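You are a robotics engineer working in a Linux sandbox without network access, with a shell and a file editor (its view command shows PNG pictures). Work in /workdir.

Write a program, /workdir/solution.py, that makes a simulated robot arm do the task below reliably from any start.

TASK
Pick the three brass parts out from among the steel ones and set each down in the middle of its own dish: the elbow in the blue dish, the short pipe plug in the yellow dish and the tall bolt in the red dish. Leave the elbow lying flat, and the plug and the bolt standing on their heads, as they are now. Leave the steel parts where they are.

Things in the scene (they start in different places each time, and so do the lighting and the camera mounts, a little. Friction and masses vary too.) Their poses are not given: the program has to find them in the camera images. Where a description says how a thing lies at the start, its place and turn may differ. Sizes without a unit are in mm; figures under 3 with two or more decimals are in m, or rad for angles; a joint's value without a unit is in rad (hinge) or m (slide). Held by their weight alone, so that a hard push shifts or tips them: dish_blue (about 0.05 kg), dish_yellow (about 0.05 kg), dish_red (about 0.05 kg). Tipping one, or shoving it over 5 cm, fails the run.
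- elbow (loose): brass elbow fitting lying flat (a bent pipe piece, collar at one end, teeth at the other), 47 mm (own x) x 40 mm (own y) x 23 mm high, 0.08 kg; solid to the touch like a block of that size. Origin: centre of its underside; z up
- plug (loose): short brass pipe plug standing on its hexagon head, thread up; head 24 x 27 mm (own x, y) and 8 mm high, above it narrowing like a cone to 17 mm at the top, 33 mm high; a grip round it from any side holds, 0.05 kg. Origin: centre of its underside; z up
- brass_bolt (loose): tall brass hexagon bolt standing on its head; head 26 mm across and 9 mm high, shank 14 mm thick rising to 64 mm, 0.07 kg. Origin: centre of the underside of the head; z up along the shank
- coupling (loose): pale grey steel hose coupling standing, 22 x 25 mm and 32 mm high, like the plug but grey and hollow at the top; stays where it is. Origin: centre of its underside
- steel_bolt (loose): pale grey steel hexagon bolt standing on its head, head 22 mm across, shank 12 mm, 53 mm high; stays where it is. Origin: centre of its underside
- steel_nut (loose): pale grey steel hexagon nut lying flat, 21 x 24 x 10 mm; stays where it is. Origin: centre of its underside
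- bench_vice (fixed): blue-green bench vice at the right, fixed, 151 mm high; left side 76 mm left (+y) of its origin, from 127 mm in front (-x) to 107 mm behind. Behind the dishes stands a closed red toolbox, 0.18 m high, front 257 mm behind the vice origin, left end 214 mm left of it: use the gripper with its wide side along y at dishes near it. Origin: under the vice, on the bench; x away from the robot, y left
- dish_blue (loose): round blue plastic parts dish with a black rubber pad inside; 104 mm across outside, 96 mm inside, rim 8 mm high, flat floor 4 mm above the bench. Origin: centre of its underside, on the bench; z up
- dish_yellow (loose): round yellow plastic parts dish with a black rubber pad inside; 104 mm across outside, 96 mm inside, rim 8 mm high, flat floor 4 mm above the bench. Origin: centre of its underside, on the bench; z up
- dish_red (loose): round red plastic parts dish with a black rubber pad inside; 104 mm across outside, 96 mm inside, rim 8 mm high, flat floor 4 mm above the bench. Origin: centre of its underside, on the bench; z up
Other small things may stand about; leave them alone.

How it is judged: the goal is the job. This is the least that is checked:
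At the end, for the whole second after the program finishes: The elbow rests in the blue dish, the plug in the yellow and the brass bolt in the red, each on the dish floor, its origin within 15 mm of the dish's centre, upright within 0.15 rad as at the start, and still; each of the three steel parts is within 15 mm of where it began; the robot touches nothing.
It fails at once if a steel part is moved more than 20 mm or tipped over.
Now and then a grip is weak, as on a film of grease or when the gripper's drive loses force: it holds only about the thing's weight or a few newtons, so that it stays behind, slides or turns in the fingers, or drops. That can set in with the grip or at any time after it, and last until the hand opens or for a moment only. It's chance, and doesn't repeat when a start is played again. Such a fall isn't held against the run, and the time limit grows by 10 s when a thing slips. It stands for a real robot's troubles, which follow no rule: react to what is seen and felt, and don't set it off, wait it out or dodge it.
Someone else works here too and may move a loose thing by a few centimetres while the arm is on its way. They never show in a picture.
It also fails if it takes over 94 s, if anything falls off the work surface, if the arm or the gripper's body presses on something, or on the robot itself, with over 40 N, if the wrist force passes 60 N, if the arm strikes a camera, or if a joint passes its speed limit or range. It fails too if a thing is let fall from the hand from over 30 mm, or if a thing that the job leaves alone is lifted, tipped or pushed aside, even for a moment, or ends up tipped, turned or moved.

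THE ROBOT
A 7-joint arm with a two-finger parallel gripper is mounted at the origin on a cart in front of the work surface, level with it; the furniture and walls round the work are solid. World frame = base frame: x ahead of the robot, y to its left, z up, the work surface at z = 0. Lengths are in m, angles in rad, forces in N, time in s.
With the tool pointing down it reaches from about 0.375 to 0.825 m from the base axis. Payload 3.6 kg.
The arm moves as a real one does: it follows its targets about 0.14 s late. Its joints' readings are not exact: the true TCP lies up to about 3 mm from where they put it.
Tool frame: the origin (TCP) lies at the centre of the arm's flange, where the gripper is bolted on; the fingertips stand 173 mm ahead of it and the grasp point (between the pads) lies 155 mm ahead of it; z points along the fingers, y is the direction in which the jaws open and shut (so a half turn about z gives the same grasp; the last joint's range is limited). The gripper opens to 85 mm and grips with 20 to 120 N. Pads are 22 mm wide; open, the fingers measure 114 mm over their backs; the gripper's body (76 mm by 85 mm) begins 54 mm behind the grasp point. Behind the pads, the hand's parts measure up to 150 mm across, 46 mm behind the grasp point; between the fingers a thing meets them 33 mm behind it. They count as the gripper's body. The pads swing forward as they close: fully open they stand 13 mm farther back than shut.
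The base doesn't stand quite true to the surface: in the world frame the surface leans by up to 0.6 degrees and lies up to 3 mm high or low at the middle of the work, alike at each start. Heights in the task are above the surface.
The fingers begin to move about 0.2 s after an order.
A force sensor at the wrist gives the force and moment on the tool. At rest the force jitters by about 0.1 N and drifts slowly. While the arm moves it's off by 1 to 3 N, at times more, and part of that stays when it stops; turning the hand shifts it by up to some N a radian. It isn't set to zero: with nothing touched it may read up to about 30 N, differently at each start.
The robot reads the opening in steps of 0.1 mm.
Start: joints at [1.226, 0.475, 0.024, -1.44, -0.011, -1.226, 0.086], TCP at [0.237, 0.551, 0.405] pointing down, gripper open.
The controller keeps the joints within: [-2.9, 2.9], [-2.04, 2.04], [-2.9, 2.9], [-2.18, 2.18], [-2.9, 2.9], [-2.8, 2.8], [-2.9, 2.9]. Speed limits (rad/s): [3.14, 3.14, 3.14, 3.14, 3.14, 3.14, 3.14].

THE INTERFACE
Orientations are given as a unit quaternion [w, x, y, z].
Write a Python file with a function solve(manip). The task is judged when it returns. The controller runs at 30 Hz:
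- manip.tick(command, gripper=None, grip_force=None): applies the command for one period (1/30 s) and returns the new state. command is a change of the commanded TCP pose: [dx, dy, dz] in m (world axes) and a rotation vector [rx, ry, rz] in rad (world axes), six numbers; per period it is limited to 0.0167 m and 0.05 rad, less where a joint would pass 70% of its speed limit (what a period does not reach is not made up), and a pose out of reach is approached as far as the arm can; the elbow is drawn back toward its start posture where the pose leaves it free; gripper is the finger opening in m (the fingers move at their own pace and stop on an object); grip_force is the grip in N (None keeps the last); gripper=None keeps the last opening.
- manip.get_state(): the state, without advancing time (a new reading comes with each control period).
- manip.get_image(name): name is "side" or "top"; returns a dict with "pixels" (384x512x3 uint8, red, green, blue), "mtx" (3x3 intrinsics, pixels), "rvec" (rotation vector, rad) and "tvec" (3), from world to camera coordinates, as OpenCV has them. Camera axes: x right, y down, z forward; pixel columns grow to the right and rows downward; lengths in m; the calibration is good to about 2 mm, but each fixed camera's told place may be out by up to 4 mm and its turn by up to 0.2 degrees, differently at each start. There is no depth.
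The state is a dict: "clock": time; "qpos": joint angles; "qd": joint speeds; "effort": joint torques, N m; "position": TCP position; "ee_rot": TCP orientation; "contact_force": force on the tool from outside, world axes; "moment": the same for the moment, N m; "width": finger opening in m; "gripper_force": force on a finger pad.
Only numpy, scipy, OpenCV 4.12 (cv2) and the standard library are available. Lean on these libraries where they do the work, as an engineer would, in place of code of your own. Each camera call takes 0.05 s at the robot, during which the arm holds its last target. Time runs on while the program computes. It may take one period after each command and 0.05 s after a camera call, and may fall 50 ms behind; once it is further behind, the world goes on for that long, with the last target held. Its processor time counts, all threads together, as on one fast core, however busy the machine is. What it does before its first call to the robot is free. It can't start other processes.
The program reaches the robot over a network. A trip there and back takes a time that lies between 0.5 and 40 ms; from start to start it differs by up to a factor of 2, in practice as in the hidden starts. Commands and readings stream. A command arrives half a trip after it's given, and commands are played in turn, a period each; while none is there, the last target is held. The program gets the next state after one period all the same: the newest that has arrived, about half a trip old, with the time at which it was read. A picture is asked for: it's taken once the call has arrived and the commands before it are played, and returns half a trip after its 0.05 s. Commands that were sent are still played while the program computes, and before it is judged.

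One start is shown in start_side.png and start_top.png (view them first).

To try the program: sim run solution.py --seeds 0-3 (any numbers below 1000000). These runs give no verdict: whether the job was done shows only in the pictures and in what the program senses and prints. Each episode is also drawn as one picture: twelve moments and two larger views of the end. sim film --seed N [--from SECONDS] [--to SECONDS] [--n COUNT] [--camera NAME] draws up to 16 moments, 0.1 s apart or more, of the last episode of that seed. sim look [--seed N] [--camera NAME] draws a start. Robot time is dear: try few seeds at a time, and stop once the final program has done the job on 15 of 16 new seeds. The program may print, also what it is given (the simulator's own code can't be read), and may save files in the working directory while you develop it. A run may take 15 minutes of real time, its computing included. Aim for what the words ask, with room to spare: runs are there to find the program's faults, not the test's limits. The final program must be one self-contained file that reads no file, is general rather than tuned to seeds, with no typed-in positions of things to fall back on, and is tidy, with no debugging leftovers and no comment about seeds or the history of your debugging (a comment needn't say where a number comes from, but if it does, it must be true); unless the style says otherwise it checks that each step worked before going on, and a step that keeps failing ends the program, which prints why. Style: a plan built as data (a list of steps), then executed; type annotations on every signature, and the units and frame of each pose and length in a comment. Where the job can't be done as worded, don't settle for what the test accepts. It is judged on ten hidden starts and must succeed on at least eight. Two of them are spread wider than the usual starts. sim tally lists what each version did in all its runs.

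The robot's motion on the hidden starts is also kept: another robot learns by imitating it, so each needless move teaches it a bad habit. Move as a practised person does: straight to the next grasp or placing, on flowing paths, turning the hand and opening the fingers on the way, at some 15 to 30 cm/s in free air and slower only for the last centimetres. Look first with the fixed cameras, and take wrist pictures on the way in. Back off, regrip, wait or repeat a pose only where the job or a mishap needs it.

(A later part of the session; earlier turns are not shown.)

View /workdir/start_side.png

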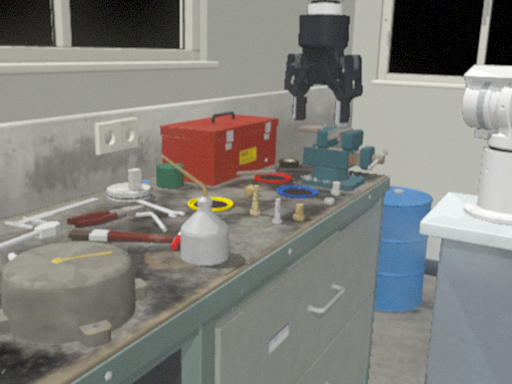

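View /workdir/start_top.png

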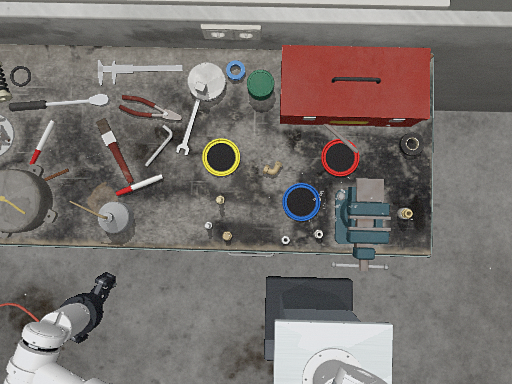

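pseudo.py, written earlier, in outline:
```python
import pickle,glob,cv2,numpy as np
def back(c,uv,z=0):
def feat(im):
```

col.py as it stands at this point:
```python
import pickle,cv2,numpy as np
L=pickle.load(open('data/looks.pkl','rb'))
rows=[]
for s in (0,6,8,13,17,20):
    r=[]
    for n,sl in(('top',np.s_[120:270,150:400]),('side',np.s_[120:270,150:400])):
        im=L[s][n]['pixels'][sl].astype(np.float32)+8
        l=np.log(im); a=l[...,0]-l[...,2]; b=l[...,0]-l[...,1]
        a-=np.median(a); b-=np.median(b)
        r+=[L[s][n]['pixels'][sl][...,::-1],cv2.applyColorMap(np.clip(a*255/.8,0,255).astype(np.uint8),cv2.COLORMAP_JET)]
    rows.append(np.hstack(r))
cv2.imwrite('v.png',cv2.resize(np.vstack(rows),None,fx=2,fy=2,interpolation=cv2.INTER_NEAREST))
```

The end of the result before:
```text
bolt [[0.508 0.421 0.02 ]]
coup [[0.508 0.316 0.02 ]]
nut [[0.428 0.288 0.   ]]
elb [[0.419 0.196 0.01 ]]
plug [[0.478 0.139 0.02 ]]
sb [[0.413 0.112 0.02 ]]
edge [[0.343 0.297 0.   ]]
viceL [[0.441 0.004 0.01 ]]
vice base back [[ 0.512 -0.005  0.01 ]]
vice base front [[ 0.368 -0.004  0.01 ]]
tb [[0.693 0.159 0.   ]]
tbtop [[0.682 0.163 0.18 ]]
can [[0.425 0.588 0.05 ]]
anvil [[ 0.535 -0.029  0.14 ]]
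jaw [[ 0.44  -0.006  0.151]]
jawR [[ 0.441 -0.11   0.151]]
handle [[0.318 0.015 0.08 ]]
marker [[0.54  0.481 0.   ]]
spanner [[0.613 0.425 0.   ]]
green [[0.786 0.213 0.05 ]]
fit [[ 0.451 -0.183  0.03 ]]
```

```bash
cd /workdir; sed -i 's/for x,y in\[.*/for x,y in[(.41,.43),(.70,.26),(.47,.07),(.48,.235)]:/; s/y<.1 /y<.25 /g' probe.py; sim run probe.py --seeds 0
```

```text
seed 0: ran (44.15 s)
  peaks (forces smoothed over 0.04 s; joint_speed as a share of its limit): {'wrist_N': 10.52, 'joint_speed': 0.32}
  printed:
    err [0.02 0.89 1.11] [-0.0045 -0.0013 -0.0007]
    err [-1.04  1.82  1.51] [-0.0045 -0.0017  0.0027]
    err [-0.13  0.8   2.26] [-0.0035 -0.0024  0.0004]
    touch [ 0.4098  0.4308 -0.0005] 0.0 [-0.4 -0.2 -0.4 -0.4 -0.1 -0.2  2.5  5.8]
    err [-0.38  0.51  0.74] [-0.0055 -0.0009  0.0004]
    err [-0.37  0.97  1.74] [-0.0042 -0.0019  0.0019]
    err [-0.07  0.68  2.18] [-0.0046 -0.0028  0.0004]
    touch [0.6998 0.2608 0.0009] 0.0 [ 0.2  0.1 -0.   0.4  4.8  3.7  4.   6.2]
    err [-0.33  0.7   0.76] [-0.0046 -0.0008  0.0006]
    err [-0.91  0.15  2.8 ] [ 0.0014 -0.0053 -0.    ]
    err [-0.38  1.06  1.85] [ 0.0019 -0.0049  0.0015]
    touch [ 0.4698  0.0707 -0.0013] 0.0 [ 0.3  0.4  0.4  0.3  0.4 -0.1  0.9  7.5]
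    err [-0.37  1.66  0.92] [ 0.0017 -0.0035  0.0025]
    err [-0.42  1.26  1.77] [ 0.0021 -0.0048  0.0016]
    err [ 1.3  -1.72  2.1 ] [ 0.0021 -0.0053 -0.0048]
    touch [ 0.4798  0.2357 -0.0006] 0.0 [-0.6  0.1  0.1  0.1  0.   0.1  0.1  8.2]
    err [-0.47  0.61  0.73] [ 0.0016 -0.003   0.0003]
    err [-0.17  1.89  1.26] [-0.0043  0.0027  0.0018]
    [0. 0. 0. 0. 0. 0. 0. 0. 0. 0. 0. 0. 0. 0. 0. 0. 0. 0. 0. 0. 0. 0. 0. 0.
     0. 0. 0. 0. 0. 0. 0. 0. 0. 0. 0.]
    [ 0.   0.   0.   0.   0.   0.   3.5  8.4 13.4 18.4 23.4 28.4 33.2 38.2
     43.2 48.2 53.2 58.  62.9 67.6 72.2 76.8 81.1 84.5 84.9 85.  85.  85.
     85.  85.  85.  85.  85.  85.  85. ]
    [85.  85.  85.  85.  85.  85.  81.5 77.2 72.8 68.2 63.4 60.3 60.1 59.9
     59.9 59.9 59.9 59.9 59.9 59.9 59.9 59.9 59.9 59.9 59.9 59.9 59.9 59.9
     59.9 59.9 59.9 59.9 59.9 59.9 59.9]
    [59.9 59.9 59.9 59.9 59.9 59.9 56.4 51.7 46.8 41.8 40.2 40.  40.  40.
     40.  40.  40.  40.  40.  40.  40.  40.  40.  40.  40.  40.  40.  40.
     40.  40.  40.  40.  40.  40.  40. ]
    [40.  40.  40.  40.  40.  40.  36.4 31.7 26.7 21.7 20.1 20.  20.  20.
     20.  20.  20.  20.  20.  20.  20.  20.  20.  20.  20.  20.  20.  20.
     20.  20.  20.  20.  20.  20.  20. ]
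    err [-0.01  0.71  2.22] [-0.0031  0.0021  0.0003]
    touch [ 0.4198  0.4307 -0.0017] 0.03996 [-0.4 -0.4 -0.2 -0.1 -0.2 -0.1  3.5  6.5]
    err [-0.56  0.33  0.39] [-0.0051  0.004   0.0007]
    err [0.2  1.21 2.96] [-0.0018  0.0011  0.0005]
    touch [ 0.4198  0.4307 -0.0064] 0.06507 [-0.3 -0.3 -0.2 -0.3 -0.1  0.1  3.4  6.8]
    err [-0.42  0.48  0.68] [-0.0049  0.0039  0.0006]
seed 0 drawn, picture: /workdir/pics/film_5_0.png
1 run
```

```bash
cd /workdir; cat > kin.py <<'E'
import pickle,numpy as np,cv2
from scipy.spatial.transform import Rotation as Ro
from scipy.optimize import least_squares
log,pics=pickle.load(open('data/probe.pkl','rb'))
S=[l[0] for l in log[::10]]
def fk(q,L,sg):
    R=np.eye(3);p=np.zeros(3);out=[]
    for i,(ax,l) in enumerate(zip('zyzyzyz',[L[0],0,L[1],0,L[2],0,L[3]])):
        R=R@Ro.from_euler(ax,q[i]*sg[i]).as_matrix(); p=p+R[:,2]*l; out.append(p)
    return p,R
sg=[1,1,1,-1,1,-1,1]
r=least_squares(lambda L:np.concatenate([fk(s['qpos'],L,sg)[0]-s['position'] for s in S]),[.3,.4,.4,.1]);print(r.x,np.abs(r.fun).max())
print(fk(S[0]['qpos'],r.x,sg)[1].round(2),Ro.from_quat(np.roll(S[0]['ee_rot'],-1)).as_matrix().round(2))
for t,s,_,_ in pics: print(s['qpos'].round(2),s['contact_force'].round(1))
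ims=[np.vstack([p[2]['pixels'],p[3]['pixels']]) for p in pics[1:5]]
g=[cv2.resize(p[3]['pixels'][60:220,230:330],None,fx=4.096,fy=4.096,interpolation=cv2.INTER_CUBIC) for p in pics[5:]]
a=np.hstack(ims); cv2.imwrite('v.png',np.vstack([a,np.hstack(g)[:,:2048]])[...,::-1])
E
python3 kin.py
```

View /workdir/v.png

```text
[3.02541853 0.47670261 0.40140281 2.90638031] 0.06026189355966932
[[-0.4  -0.92 -0.  ]
 [-0.92  0.4  -0.  ]
 [ 0.    0.   -1.  ]] [[ 0.4   0.92 -0.  ]
 [ 0.92 -0.4  -0.  ]
 [-0.   -0.   -1.  ]]
[ 1.22  0.48  0.03 -1.44 -0.01 -1.22  0.08] [  6.1  11.8 -19.8]
[ 0.99  0.61 -0.15 -1.56  0.1  -0.98  0.81] [  9.7   8.3 -19.8]
[ 0.38  0.85  0.07 -1.06 -0.06 -1.23  0.45] [  9.8   8.4 -19.9]
[ 0.11  0.35  0.17 -1.97 -0.08 -0.82 -1.25] [  4.3  11.9 -19.6]
[ 0.54  0.47  0.   -1.77 -0.   -0.89 -1.03] [  4.3  12.2 -19.9]
[ 0.99  0.61 -0.21 -1.57  0.14 -0.98  1.78] [  8.3   4.2 -19.6]
[ 0.94  0.59 -0.14 -1.58  0.09 -0.98  1.82] [  8.5   4.3 -19.8]
[ 0.91  0.58 -0.09 -1.59  0.06 -0.97  1.84] [  8.4   4.2 -19.5]
[ 0.89  0.58 -0.06 -1.6   0.04 -0.97  1.86] [  8.3   4.4 -19.7]
[ 0.88  0.57 -0.04 -1.61  0.03 -0.97  1.87] [  8.2   4.2 -19.6]
```

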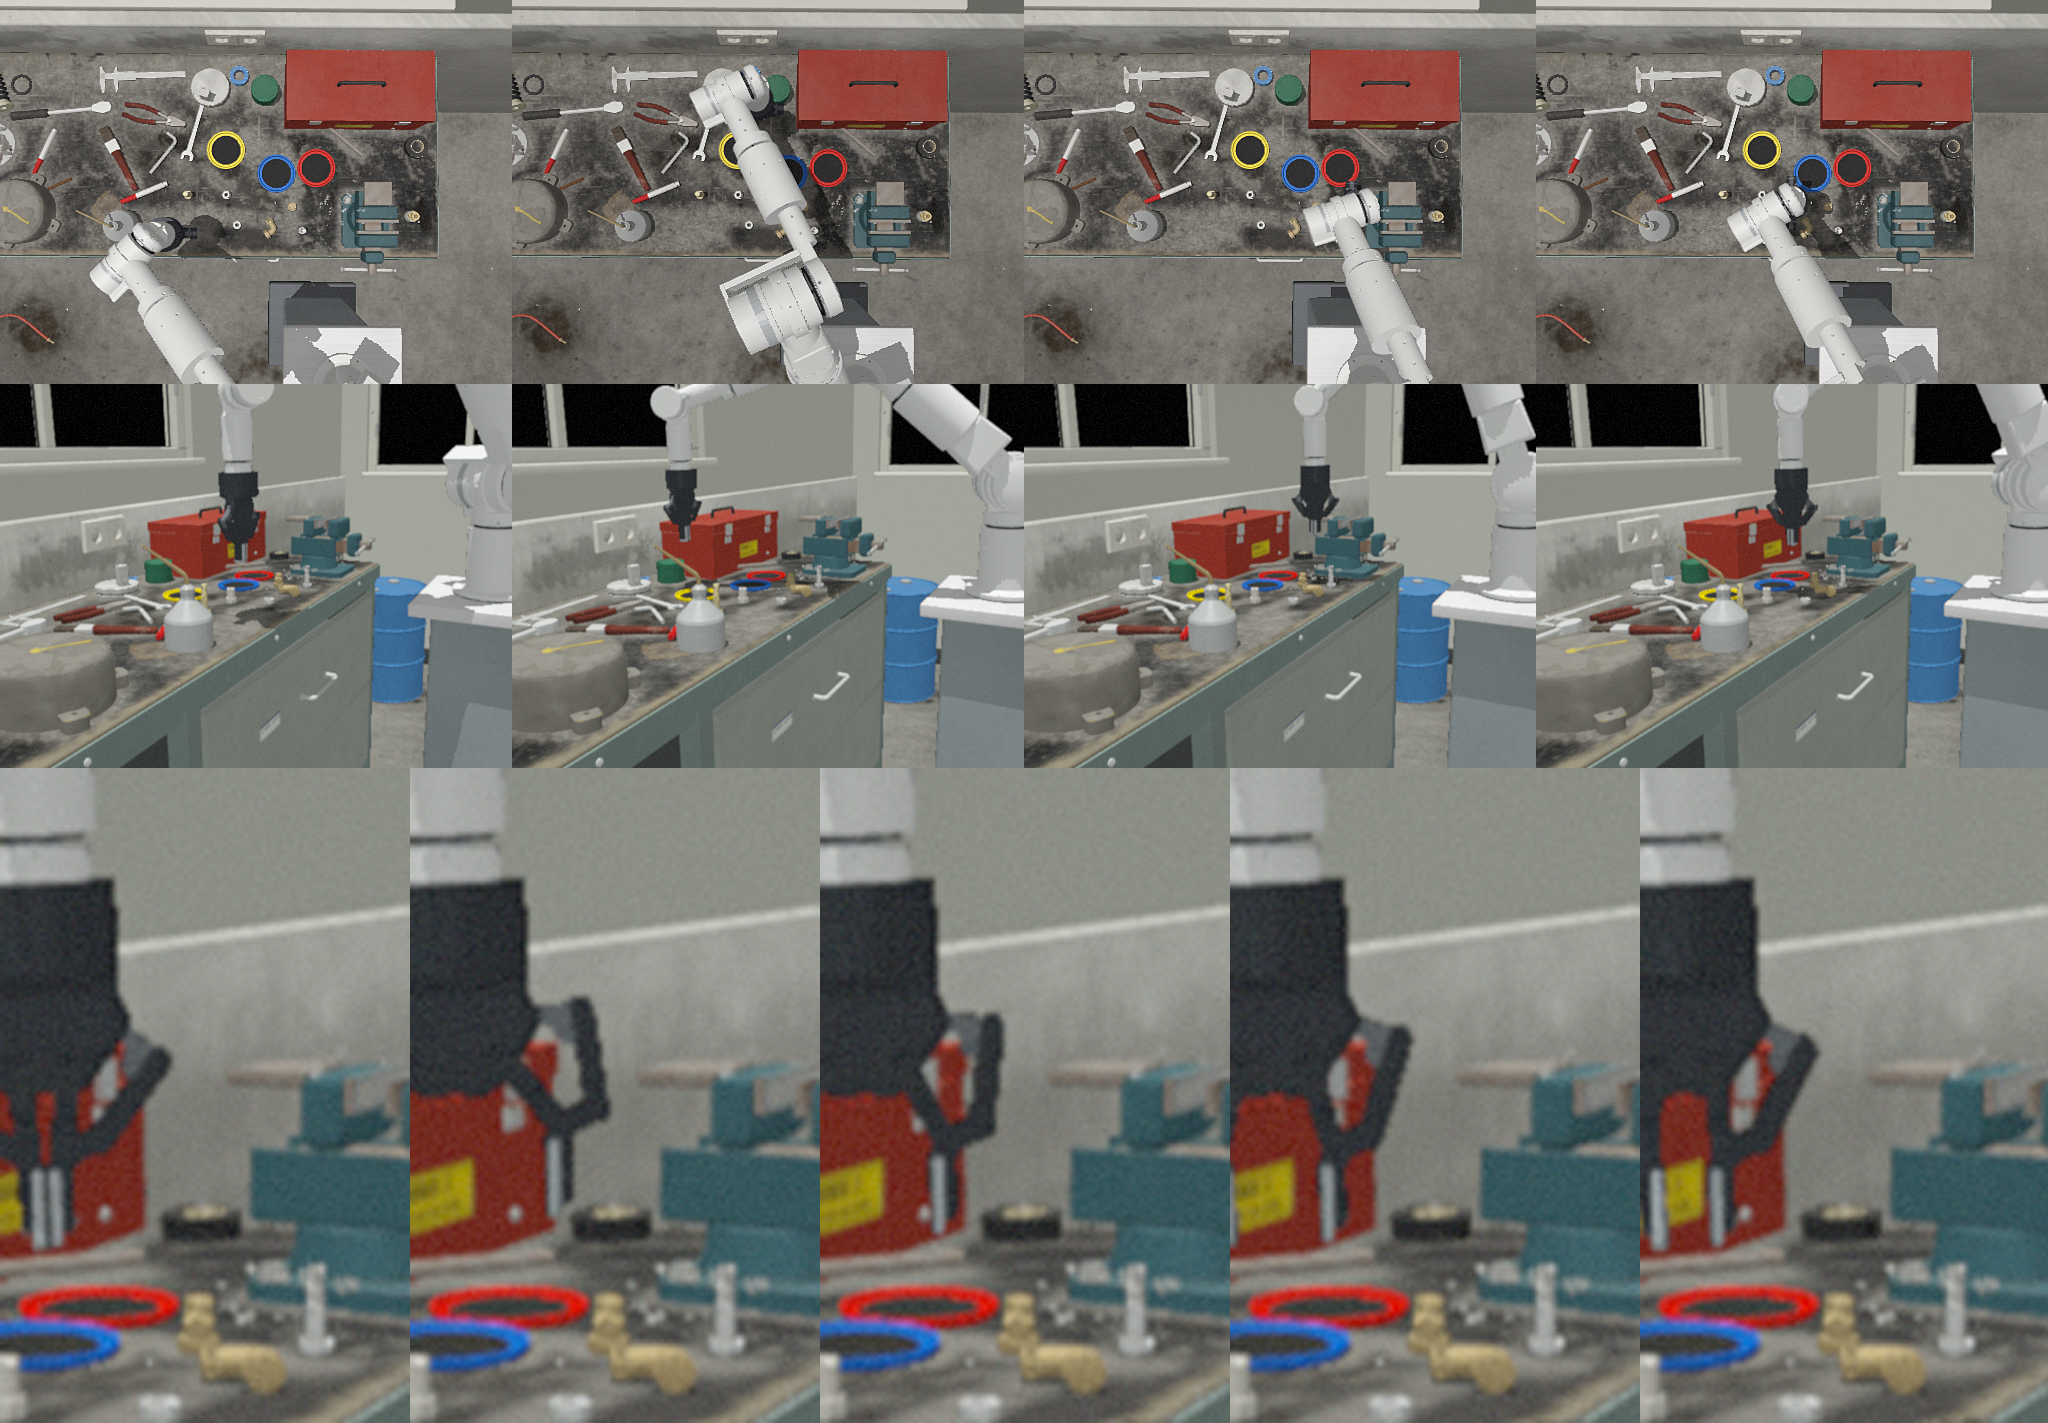

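```bash
cd /workdir; python3 -c "
import cv2,numpy as np
ims=[]
for s in range(0,40):
    t=cv2.imread(f'looks/top_{s}.png')[260:360,60:150]
    t=cv2.resize(t,None,fx=2.8,fy=2.8,interpolation=cv2.INTER_CUBIC); cv2.putText(t,str(s),(5,20),0,.7,(0,255,0),2); ims.append(t)
cv2.imwrite('v.png',np.vstack([np.hstack(ims[i:i+8]) for i in range(0,40,8)]))
"
```

View /workdir/v.png

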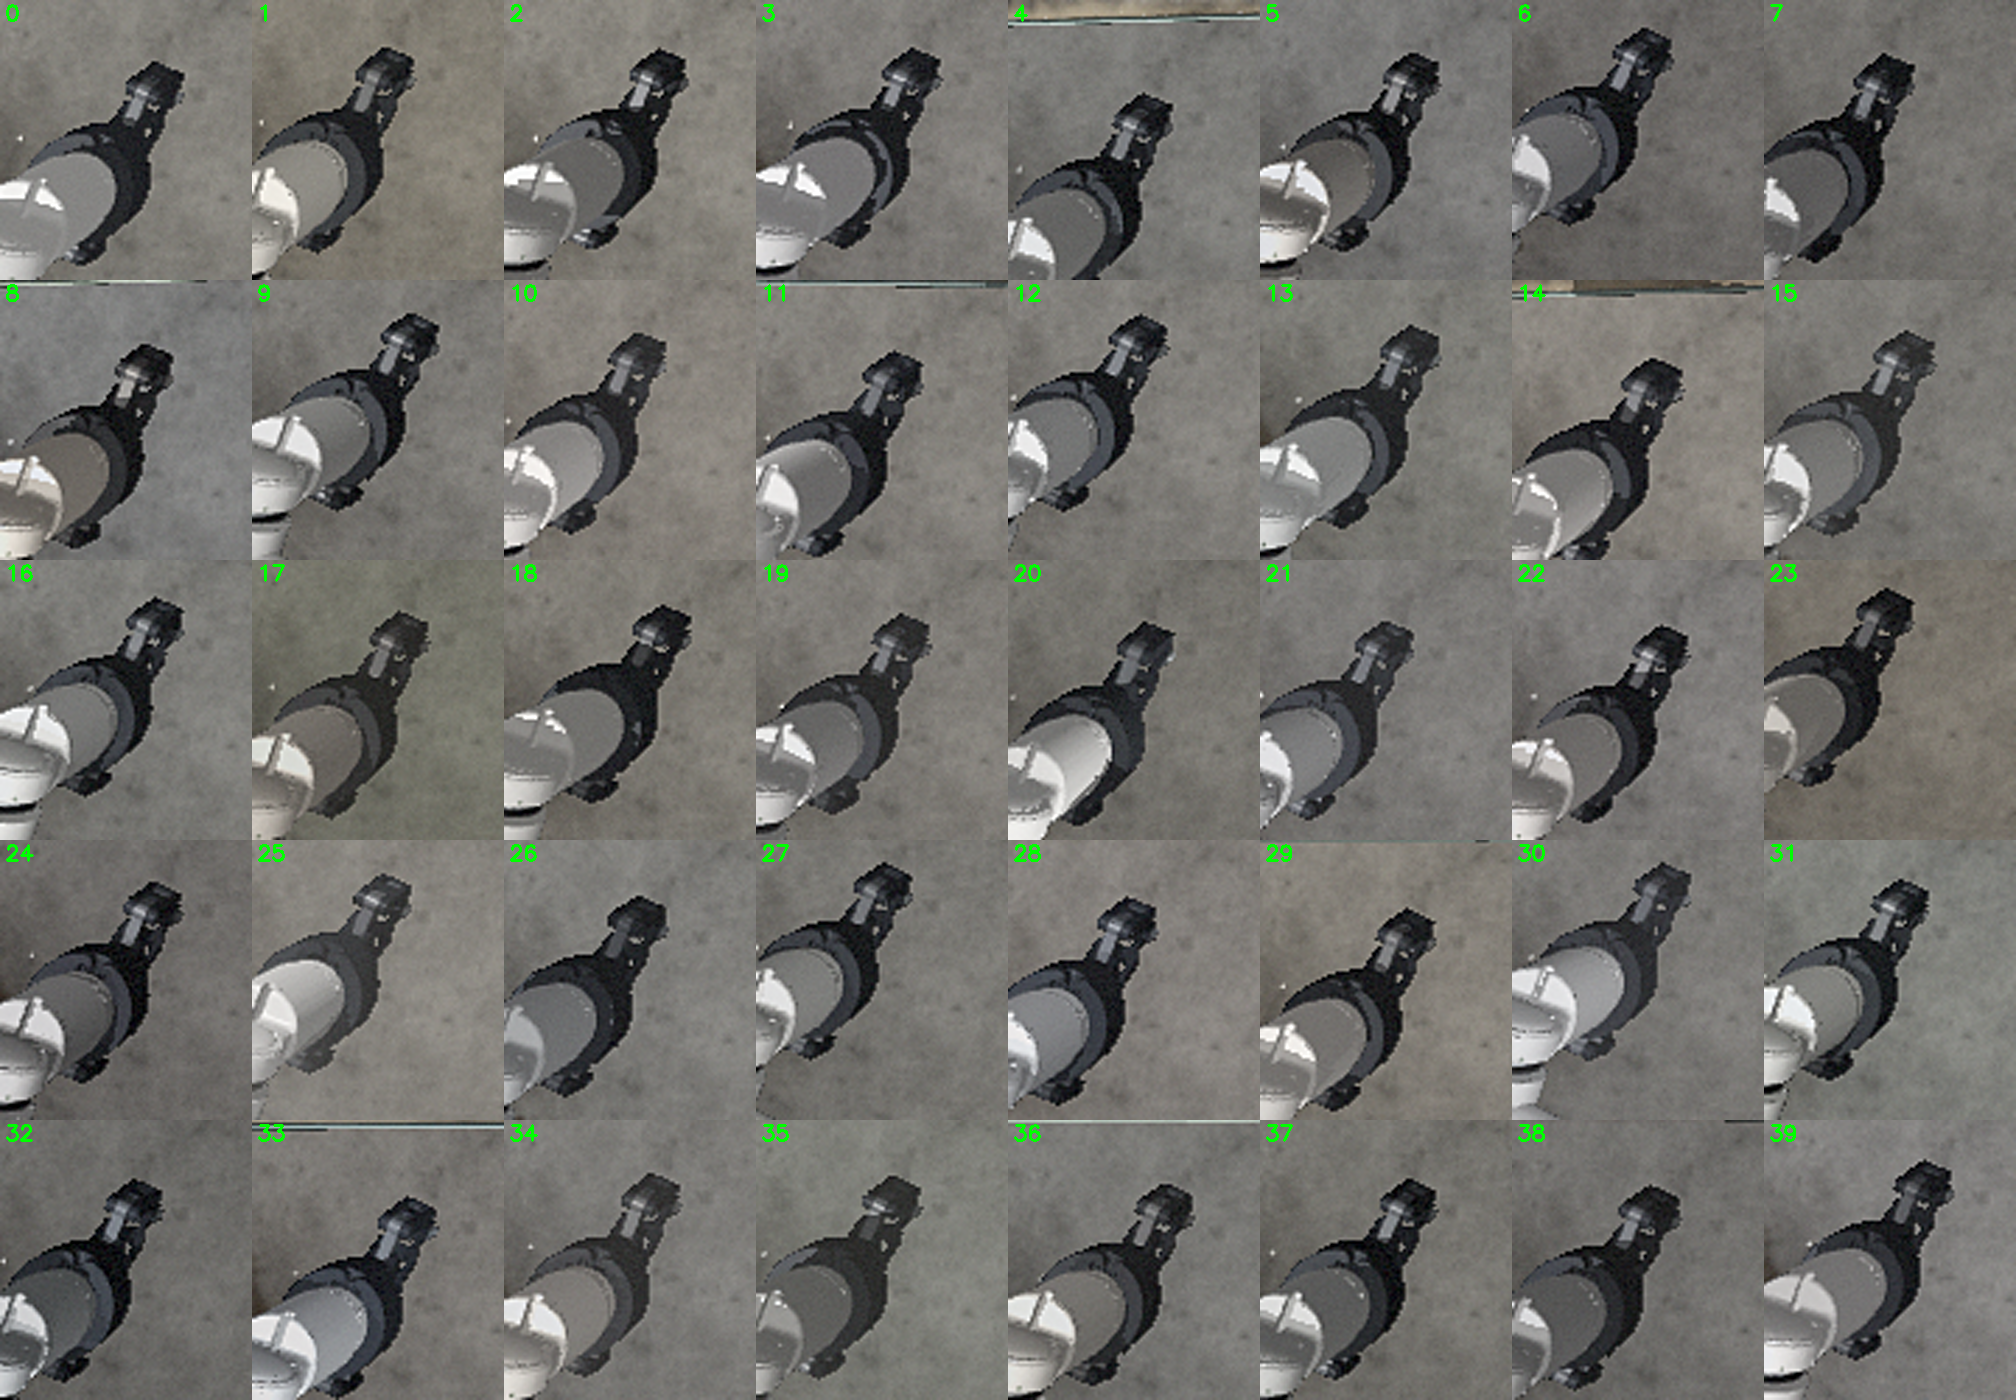

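```bash
cd /workdir; cat > col.py <<'E'
import pickle,cv2,numpy as np
from pseudo import back
L=pickle.load(open('data/looks.pkl','rb'))
tiles=[];el=[]
for s in L:
    c=L[s]['top']; px=c['pixels']; im=px.astype(np.float32)
    g=np.median(im[130:250,170:330].reshape(-1,3),0); im=im/g
    ch=(im[...,0]+im[...,1])/2-im[...,2]; v=im.max(2)
    ch=cv2.GaussianBlur(ch,(0,0),.6)
    dish=cv2.dilate((((v-im.min(2))/v>.5)&(v>.9)).astype(np.uint8),np.ones((3,3)))
    ch[dish>0]=0
    ch=cv2.morphologyEx(np.maximum(ch,0),cv2.MORPH_TOPHAT,np.ones((1,31)))
    n,lab,st,cen=cv2.connectedComponentsWithStats((ch>.14).astype(np.uint8))
    P=back(c,cen,.01); o=[]
    for i in range(1,n):
        if st[i,4]>20 and .33<P[i,0]<.72 and -.05<P[i,1]<.56:
            m=lab==i; col=im[m].mean(0); o.append((round((col[0]-col[1])/(col[0]-col[2]),2),st[i,4],round(float(np.median(ch[m])),2),P[i,:2].round(3),i))
    o.sort(key=lambda a:(a[1]>110,a[0])); print(s,g,*['%.2f %d %.2f %s |'%a[:4] for a in o])
    for a in o:
        if a[1]>110: el.append((s,ch,P[a[4]],v))
    t=[]
    for a in (o+o)[:2]:
        u,w=np.round(cen[a[4]]).astype(int); sl=np.s_[w-9:w+9,u-9:u+9]
        t+=[px[sl][...,::-1],cv2.applyColorMap(np.clip(ch[sl]*255/.6,0,255).astype(np.uint8),cv2.COLORMAP_JET)]
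    tiles.append(np.hstack(t))
cv2.imwrite('v.png',cv2.resize(np.vstack([np.hstack(tiles[i:i+5]) for i in range(0,60,5)]),None,fx=5,fy=5,interpolation=cv2.INTER_NEAREST))
# mean elbow, 0.5 mm per pixel, x right, y up
def samp(e,dx,dy,a,k=1,step=.5):
    c=L[e[0]]['top']; r=np.arange(-40,40.01,step)/1e3; X,Y=np.meshgrid(r,-r)
    W=np.stack([e[2][0]+dx+np.cos(a)*X-np.sin(a)*Y,e[2][1]+dy+np.sin(a)*X+np.cos(a)*Y,X*0+.011],-1)
    q=(W@cv2.Rodrigues(c['rvec'])[0].T+c['tvec'])@c['mtx'].T; uv=(q[...,:2]/q[...,2:]).astype(np.float32)
    o=cv2.remap(e[k],uv,None,cv2.INTER_CUBIC); return o/np.percentile(o,93)
from scipy.optimize import minimize
e2=[e for e in el if e[0]==2][0]; ref=samp(e2,0,0,-np.pi/2,step=2)
for it in range(2):
    ps=[]
    for e in el:
        a=min(np.arange(0,6.28,.1),key=lambda a:((samp(e,0,0,a,step=2)-ref)**2).sum())
        r=minimize(lambda p:((samp(e,p[0]/50,p[1]/50,p[2],step=2)-ref)**2).sum(),[0,0,a],method='Powell',bounds=[(-.2,.2),(-.2,.2),(a-.3,a+.3)]); ps.append((r.x[0]/50,r.x[1]/50,r.x[2]))
    ref=np.mean([samp(e,*p,step=2) for e,p in zip(el,ps)],0)
A=np.mean([samp(e,*p) for e,p in zip(el,ps)],0);B=np.mean([samp(e,*p,k=3) for e,p in zip(el,ps)],0); np.save('data/elbow.npy',A)
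yy,xx=np.nonzero(A>.5); Q=np.c_[xx/2-40,40-yy/2]
for d in range(-45,46,5):
    a=np.radians(d); q=Q@np.array([[np.cos(a),-np.sin(a)],[np.sin(a),np.cos(a)]]); print(d,np.ptp(q,axis=0).round(1),((q.max(0)+q.min(0))/2).round(1))
cv2.imwrite('v0.png',cv2.resize(np.clip(np.hstack([A,B])*200,0,255),None,fx=4,fy=4))
E
python3 col.py
cat > kin.py <<'E'
import pickle,numpy as np,cv2
from scipy.spatial.transform import Rotation as Ro
log,pics=pickle.load(open('data/probe.pkl','rb'))
S=[l[0] for l in log[::10]]
import itertools
for s3,s5 in itertools.product((1,-1),repeat=2):
    sg=[1,1,s3,-1,s5,-1,1];A=[];b=[];e=0
    for s in S:
        R=np.eye(3);row=[]
        for i,ax in enumerate('zyzyzyz'):
            R=R@Ro.from_euler(ax,s['qpos'][i]*sg[i]).as_matrix()
            if i in(0,2,4): row.append(R)
        row.append(R[:,2:]);A.append(np.hstack(row));b.append(s['position'])
        e=max(e,abs(R[:,2]-Ro.from_quat(np.roll(s['ee_rot'],-1)).as_matrix()[:,2]).max())
    A=np.vstack(A);b=np.concatenate(b);x=np.linalg.lstsq(A,b,rcond=None)[0];print(sg,e,abs(A@x-b).max(),x.round(3))
E
python3 kin.py
```

View /workdir/v.png

View /workdir/v0.png

```text
0 [104. 100.  94.] 0.12 61 0.23 [0.508 0.423] | 0.27 70 0.32 [0.478 0.139] | 0.92 27 0.23 [0.692 0.132] | 0.28 156 0.32 [0.418 0.198] |
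1 [102.  98.  87.] 0.22 59 0.23 [0.423 0.33 ] | 0.34 67 0.30 [0.494 0.138] | 0.93 78 0.26 [0.706 0.127] | 0.95 29 0.27 [0.703 0.041] | 0.35 156 0.31 [0.494 0.247] |
2 [108. 102.  93.] 0.04 58 0.20 [0.478 0.06 ] | 0.23 65 0.27 [0.431 0.261] | 0.42 54 0.20 [0.699 0.011] | 0.93 64 0.21 [0.707 0.124] | 0.25 142 0.28 [0.391 0.378] |
3 [108. 102.  97.] -0.04 54 0.21 [0.449 0.307] | -0.03 24 0.66 [0.582 0.333] | 0.20 69 0.30 [0.384 0.305] | 0.92 62 0.25 [0.703 0.029] | 0.94 76 0.25 [0.705 0.125] | 0.23 147 0.29 [0.466 0.21 ] |
4 [116. 111. 102.] 0.09 38 0.17 [0.524 0.348] | 0.18 47 0.20 [ 0.698 -0.006] | 0.22 67 0.26 [0.38  0.357] | 0.92 76 0.20 [0.707 0.128] | 0.27 151 0.27 [0.465 0.389] |
5 [116. 109.  99.] 0.12 65 0.24 [0.479 0.138] | 0.93 81 0.19 [0.709 0.126] | 0.25 150 0.27 [0.388 0.205] |
6 [105. 100.  96.] 0.01 29 0.19 [0.574 0.195] | 0.20 68 0.28 [0.584 0.294] | 0.34 38 0.20 [0.699 0.001] | 0.24 144 0.30 [0.414 0.111] |
7 [99. 95. 88.] 0.03 57 0.22 [0.424 0.314] | 0.29 71 0.30 [0.429 0.082] | 0.30 54 0.21 [ 0.698 -0.006] | 0.93 79 0.21 [0.708 0.128] | 0.29 155 0.31 [0.484 0.402] |
8 [122. 115. 103.] 0.06 33 0.18 [0.506 0.219] | 0.14 64 0.23 [0.407 0.38 ] | 0.20 53 0.21 [ 0.699 -0.008] | 0.28 157 0.28 [0.402 0.207] |
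9 [113. 106.  96.] 0.02 31 0.16 [0.504 0.128] | 0.20 66 0.24 [0.381 0.288] | 0.25 71 0.21 [ 0.699 -0.008] | 0.95 94 0.20 [0.708 0.128] | 0.22 140 0.25 [0.461 0.251] |
10 [116. 109. 101.] 0.06 53 0.19 [0.395 0.374] | 0.26 65 0.26 [0.415 0.303] | 0.93 33 0.28 [0.703 0.044] | 0.95 66 0.27 [0.707 0.125] | 0.95 22 0.21 [0.708 0.536] | 0.25 140 0.27 [0.569 0.16 ] |
11 [105.  98.  90.] -0.04 51 0.18 [0.386 0.395] | 0.19 60 0.26 [0.447 0.249] | 0.95 69 0.23 [0.707 0.123] | 0.21 146 0.26 [0.439 0.174] |
12 [110. 106. 100.] 0.08 60 0.22 [0.439 0.471] | 0.24 67 0.30 [0.467 0.25 ] | 0.35 69 0.23 [ 0.696 -0.01 ] | 0.93 89 0.22 [0.706 0.13 ] | 0.27 143 0.30 [0.465 0.147] |
13 [111. 107. 100.] 0.10 63 0.21 [0.558 0.436] | 0.26 73 0.28 [0.374 0.203] | 0.96 39 0.25 [0.703 0.041] | 0.97 60 0.22 [0.707 0.124] | 0.28 153 0.28 [0.596 0.307] |
14 [109. 102.  95.] 0.00 55 0.21 [0.416 0.175] | 0.20 68 0.28 [0.459 0.116] | 0.23 157 0.29 [0.475 0.25 ] |
15 [122. 116. 108.] -0.11 48 0.50 [0.489 0.103] | 0.01 27 0.18 [0.4   0.239] | 0.20 64 0.25 [0.482 0.399] | 0.93 29 0.15 [0.708 0.111] | 0.25 147 0.26 [0.384 0.376] |
16 [116. 112. 104.] 0.03 50 0.19 [0.469 0.329] | 0.15 82 0.22 [ 0.699 -0.017] | 0.27 69 0.28 [0.381 0.226] | 0.94 94 0.19 [0.708 0.129] | 0.28 146 0.29 [0.608 0.273] |
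17 [98. 92. 82.] 0.16 57 0.21 [0.493 0.317] | 0.32 69 0.32 [0.514 0.17 ] | 0.89 34 0.24 [0.703 0.038] | 0.33 150 0.32 [0.413 0.262] |
18 [101.  96.  88.] 0.08 54 0.22 [0.387 0.26 ] | 0.27 67 0.30 [0.477 0.279] | 0.94 33 0.28 [ 0.71  -0.021] | 0.95 67 0.27 [0.7   0.142] | 0.28 143 0.30 [0.379 0.358] | 0.94 124 0.29 [0.701 0.067] |
19 [106.  99.  92.] -0.10 49 0.21 [0.495 0.191] | 0.19 62 0.28 [0.49  0.282] | 0.93 71 0.23 [0.708 0.127] | 0.96 33 0.24 [0.704 0.039] | 0.21 142 0.27 [0.391 0.378] |
20 [95. 91. 85.] 0.12 54 0.25 [0.591 0.251] | 0.26 65 0.31 [0.442 0.137] | 0.27 153 0.32 [0.515 0.207] |
21 [107. 102.  97.] 0.05 51 0.22 [0.419 0.246] | 0.23 65 0.27 [0.421 0.468] | 0.89 67 0.16 [0.705 0.124] | 0.25 149 0.29 [0.414 0.095] |
22 [118. 111. 103.] 0.09 38 0.19 [0.377 0.295] | 0.22 65 0.27 [0.421 0.169] | 0.36 32 0.19 [0.698 0.004] | 0.94 94 0.20 [0.705 0.127] | 0.26 149 0.28 [0.531 0.264] |
23 [91. 85. 76.] 0.09 55 0.23 [0.49  0.261] | 0.27 69 0.32 [0.386 0.269] | 0.94 26 0.23 [0.693 0.045] | 0.95 22 0.29 [0.703 0.111] | 0.96 26 0.29 [ 0.708 -0.037] | 0.98 43 0.28 [0.696 0.135] | 0.28 147 0.32 [0.42  0.113] |
24 [111. 106.  99.] 0.14 36 0.19 [0.438 0.377] | 0.21 68 0.25 [0.489 0.357] | 0.89 25 0.17 [0.706 0.126] | 0.27 144 0.28 [0.431 0.183] |
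25 [110. 103.  98.] 0.00 52 0.23 [0.394 0.361] | 0.21 66 0.28 [0.589 0.132] | 0.90 35 0.25 [0.7   0.038] | 0.92 104 0.22 [0.707 0.129] | 0.21 144 0.28 [0.408 0.268] |
26 [103. 102.  98.] 0.21 58 0.27 [0.504 0.147] | 0.32 67 0.32 [0.44  0.213] | 0.95 69 0.24 [0.707 0.128] | 0.33 155 0.32 [0.489 0.309] |
27 [101.  96.  88.] 0.04 56 0.21 [0.376 0.265] | 0.25 61 0.29 [0.422 0.186] | 0.64 42 0.23 [0.701 0.022] | 0.92 92 0.22 [0.706 0.127] | 0.26 140 0.30 [0.437 0.29 ] |
28 [106. 102.  98.] 0.03 56 0.22 [0.47 0.1 ] | 0.23 35 0.29 [0.699 0.002] | 0.23 68 0.29 [0.57  0.252] | 0.93 80 0.24 [0.708 0.125] | 0.24 152 0.30 [0.428 0.196] |
29 [106. 102.  94.] 0.18 61 0.24 [0.497 0.356] | 0.32 68 0.30 [0.455 0.145] | 0.94 72 0.27 [0.706 0.127] | 0.32 154 0.32 [0.397 0.25 ] |
30 [96. 92. 87.] 0.10 53 0.23 [0.394 0.171] | 0.26 62 0.31 [0.441 0.243] | 0.93 109 0.22 [0.714 0.134] | 0.28 142 0.30 [0.452 0.323] |
31 [106. 103.  95.] -0.07 31 0.52 [0.634 0.24 ] | 0.03 50 0.21 [0.435 0.197] | 0.12 82 0.23 [ 0.698 -0.015] | 0.28 70 0.28 [0.523 0.084] | 0.94 107 0.19 [0.709 0.129] | 0.29 147 0.31 [0.48  0.256] |
32 [104.  103.5  98. ] 0.18 43 0.20 [0.587 0.214] | 0.31 70 0.29 [0.418 0.295] | 0.92 58 0.19 [0.706 0.126] | 0.34 147 0.31 [0.45  0.451] |
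33 [111. 112. 108.] 0.21 80 0.20 [ 0.699 -0.019] | 0.28 56 0.23 [0.554 0.169] | 0.37 70 0.31 [0.373 0.294] | 0.95 66 0.21 [0.706 0.127] | 0.36 150 0.30 [0.463 0.171] |
34 [114. 109.  99.] 0.03 50 0.19 [0.476 0.187] | 0.30 69 0.26 [0.487 0.102] | 0.36 37 0.27 [ 0.698 -0.003] | 0.93 33 0.17 [0.706 0.12 ] | 0.33 145 0.27 [0.414 0.307] |
35 [105. 100.  94.] 0.02 53 0.24 [0.428 0.242] | 0.23 66 0.29 [0.485 0.334] | 0.87 30 0.24 [0.703 0.035] | 0.91 23 0.23 [0.71  0.025] | 0.92 110 0.22 [0.714 0.557] | 0.24 151 0.30 [0.505 0.421] |
36 [112. 104.  94.] -0.09 48 0.17 [0.448 0.094] | 0.19 66 0.26 [0.412 0.205] | 0.26 31 0.18 [0.7   0.003] | 0.22 145 0.27 [0.542 0.207] |
37 [102.  98.  90.] 0.00 59 0.19 [0.501 0.452] | 0.27 69 0.30 [0.398 0.259] | 0.36 92 0.24 [ 0.697 -0.015] | 0.91 84 0.22 [0.705 0.127] | 0.28 152 0.30 [0.431 0.106] |
38 [110. 104.  96.] -0.12 44 0.17 [0.427 0.315] | 0.24 65 0.25 [0.489 0.052] | 0.86 46 0.17 [0.707 0.121] | 0.25 142 0.26 [0.411 0.221] |
39 [123. 115. 107.] -0.11 38 0.18 [0.49  0.083] | 0.17 61 0.24 [0.482 0.145] | 0.92 31 0.23 [0.702 0.044] | 0.93 83 0.23 [0.706 0.124] | 0.21 140 0.25 [0.394 0.478] |
40 [107. 104.  98.] 0.07 57 0.20 [0.487 0.407] | 0.29 70 0.29 [0.386 0.349] | 0.93 25 0.22 [0.712 0.028] | 0.95 83 0.21 [0.708 0.129] | 0.30 152 0.30 [0.433 0.2  ] |
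41 [104.  98.  92.] 0.02 56 0.23 [0.415 0.264] | 0.23 69 0.30 [0.416 0.339] | 0.95 48 0.24 [0.707 0.044] | 0.96 97 0.21 [0.707 0.126] | 0.26 143 0.28 [0.492 0.202] |
42 [104. 101.  96.] 0.05 61 0.20 [0.498 0.352] | 0.28 67 0.29 [0.487 0.466] | 0.93 43 0.23 [0.709 0.549] | 0.94 21 0.19 [0.704 0.035] | 1.00 67 0.17 [0.708 0.127] | 0.29 149 0.29 [0.465 0.194] |
43 [116. 106.  95.] -0.15 31 0.18 [0.414 0.324] | 0.11 66 0.25 [0.488 0.144] | 0.91 31 0.25 [0.703 0.037] | 0.20 147 0.27 [0.456 0.063] |
44 [102.  95.  87.] 0.02 57 0.21 [0.514 0.085] | 0.23 65 0.28 [0.479 0.352] | 0.94 47 0.27 [0.706 0.14 ] | 0.96 36 0.29 [0.701 0.041] | 0.24 144 0.30 [0.435 0.226] |
45 [91. 88. 80.] 0.19 57 0.25 [0.476 0.196] | 0.32 68 0.33 [0.407 0.125] | 0.94 61 0.27 [0.707 0.124] | 0.96 40 0.26 [0.705 0.036] | 0.33 155 0.33 [0.443 0.367] |
46 [108. 102.  94.] -0.07 52 0.21 [0.519 0.209] | 0.24 70 0.29 [0.511 0.369] | 0.27 33 0.27 [0.698 0.008] | 0.92 72 0.23 [0.709 0.126] | 0.26 151 0.28 [0.408 0.16 ] |
47 [102. 100.  95.] 0.16 61 0.25 [0.464 0.233] | 0.33 69 0.31 [0.526 0.373] | 0.94 74 0.24 [0.708 0.125] | 0.94 47 0.26 [0.704 0.04 ] | 0.33 161 0.32 [0.384 0.257] |
48 [111. 102.  92.] 0.04 63 0.20 [0.434 0.477] | 0.20 69 0.29 [0.488 0.397] | 0.23 153 0.30 [0.401 0.3  ] |
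49 [94. 91. 86.] 0.09 54 0.23 [0.501 0.107] | 0.27 66 0.29 [0.385 0.276] | 0.96 96 0.21 [0.706 0.128] | 0.29 148 0.30 [0.436 0.188] |
50 [104.  98.  92.] 0.09 58 0.25 [0.491 0.16 ] | 0.26 69 0.31 [0.459 0.087] | 0.94 80 0.26 [0.705 0.125] | 0.27 149 0.30 [0.432 0.396] |
51 [113. 106.  94.] 0.23 66 0.23 [0.512 0.441] | 0.63 23 0.27 [0.698 0.008] | 0.94 94 0.23 [0.706 0.127] | 0.27 143 0.25 [0.401 0.215] |
52 [99. 94. 87.] 0.11 58 0.24 [0.417 0.34 ] | 0.28 72 0.31 [0.394 0.281] | 0.28 161 0.32 [0.459 0.222] |
53 [103.  97.  90.] 0.04 63 0.21 [0.37  0.449] | 0.23 62 0.29 [0.5   0.146] | 0.94 28 0.24 [0.713 0.021] | 0.95 88 0.23 [0.708 0.126] | 0.24 144 0.28 [0.437 0.193] |
54 [113. 106. 100.] -0.09 42 0.18 [0.509 0.061] | 0.17 65 0.27 [0.4   0.219] | 0.93 56 0.17 [0.707 0.122] | 0.21 144 0.27 [0.411 0.323] |
55 [95. 90. 84.] -0.01 58 0.25 [0.371 0.232] | 0.23 71 0.34 [0.425 0.219] | 0.90 88 0.21 [0.709 0.125] | 0.24 155 0.33 [0.414 0.433] |
56 [102.5 100.   93. ] 0.18 56 0.23 [0.405 0.323] | 0.32 67 0.29 [0.499 0.068] | 0.92 41 0.30 [0.701 0.05 ] | 0.94 32 0.27 [0.701 0.152] | 0.32 148 0.30 [0.429 0.12 ] | 0.94 114 0.30 [0.698 0.104] |
57 [100.  97.  91.] 0.01 54 0.22 [0.417 0.223] | 0.25 68 0.30 [0.468 0.178] | 0.90 25 0.26 [0.704 0.04 ] | 0.92 75 0.24 [0.707 0.127] | 0.26 150 0.30 [0.5  0.09] |
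58 [93. 89. 82.] 0.12 49 0.23 [0.428 0.198] | 0.29 63 0.30 [0.428 0.269] | 0.97 33 0.21 [0.7   0.143] | 0.29 148 0.30 [0.509 0.285] |
59 [110. 106.  99.] 0.04 52 0.19 [0.6   0.266] | 0.21 45 0.25 [0.698 0.   ] | 0.25 63 0.29 [0.466 0.14 ] | 0.94 100 0.21 [0.716 0.136] | 0.95 97 0.21 [0.715 0.56 ] | 0.27 141 0.28 [0.456 0.21 ] |
-45 [56.9 31.8] [-0.5  0. ]
-40 [57.2 33.1] [-0.3  0.5]
-35 [57.1 34. ] [-0.1  1. ]
-30 [56.5 34.9] [0.1 1.5]
-25 [55.5 35.6] [0.3 1.9]
-20 [54.1 36.2] [0.5 2.1]
-15 [52.4 36.9] [0.7 2.3]
-10 [50.5 37.4] [1.  2.5]
-5 [48.4 38.1] [1.2 2.5]
0 [46. 40.] [1.5 2. ]
5 [44.3 43.2] [2.  1.9]
10 [42.3 46.2] [2.5 1.7]
15 [39.9 48.7] [2.9 1.5]
20 [38.6 51. ] [2.7 1.4]
25 [37.3 52.9] [2.3 1.3]
30 [36.2 54.5] [1.8 1.1]
35 [34.9 55.8] [1.2 0.9]
40 [33.5 56.6] [0.6 0.7]
45 [31.8 56.9] [0.  0.5]
[1, 1, 1, -1, 1, -1, 1] 1.2212453270876722e-15 9.992007221626409e-16 [ 0.     0.071  0.248 -0.    -0.061  0.489  0.    -0.056  0.396  0.143]
[1, 1, 1, -1, -1, -1, 1] 0.3078343871720683 0.0017802741003736244 [ 0.     0.072  0.102  0.002 -0.174  0.487 -0.     0.057  0.396 -0.005]
[1, 1, -1, -1, 1, -1, 1] 0.4215160959814517 0.0650789792907207 [ 0.033 -0.285 -0.51  -0.03   0.286  0.475 -0.014 -0.05   0.378 -0.59 ]
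[1, 1, -1, -1, -1, -1, 1] 0.012056236520763522 0.09958179974924591 [ 0.396 -0.217  1.017 -0.256  0.167  0.469  0.08  -0.009  0.221  1.095]
/workdir/col.py:10: RuntimeWarning: invalid value encountered in divide
  dish=cv2.dilate((((v-im.min(2))/v>.5)&(v>.9)).astype(np.uint8),np.ones((3,3)))
[ WARN:0@6.766] global loadsave.cpp:1063 imwrite_ Unsupported depth image for selected encoder is fallbacked to CV_8U.
```

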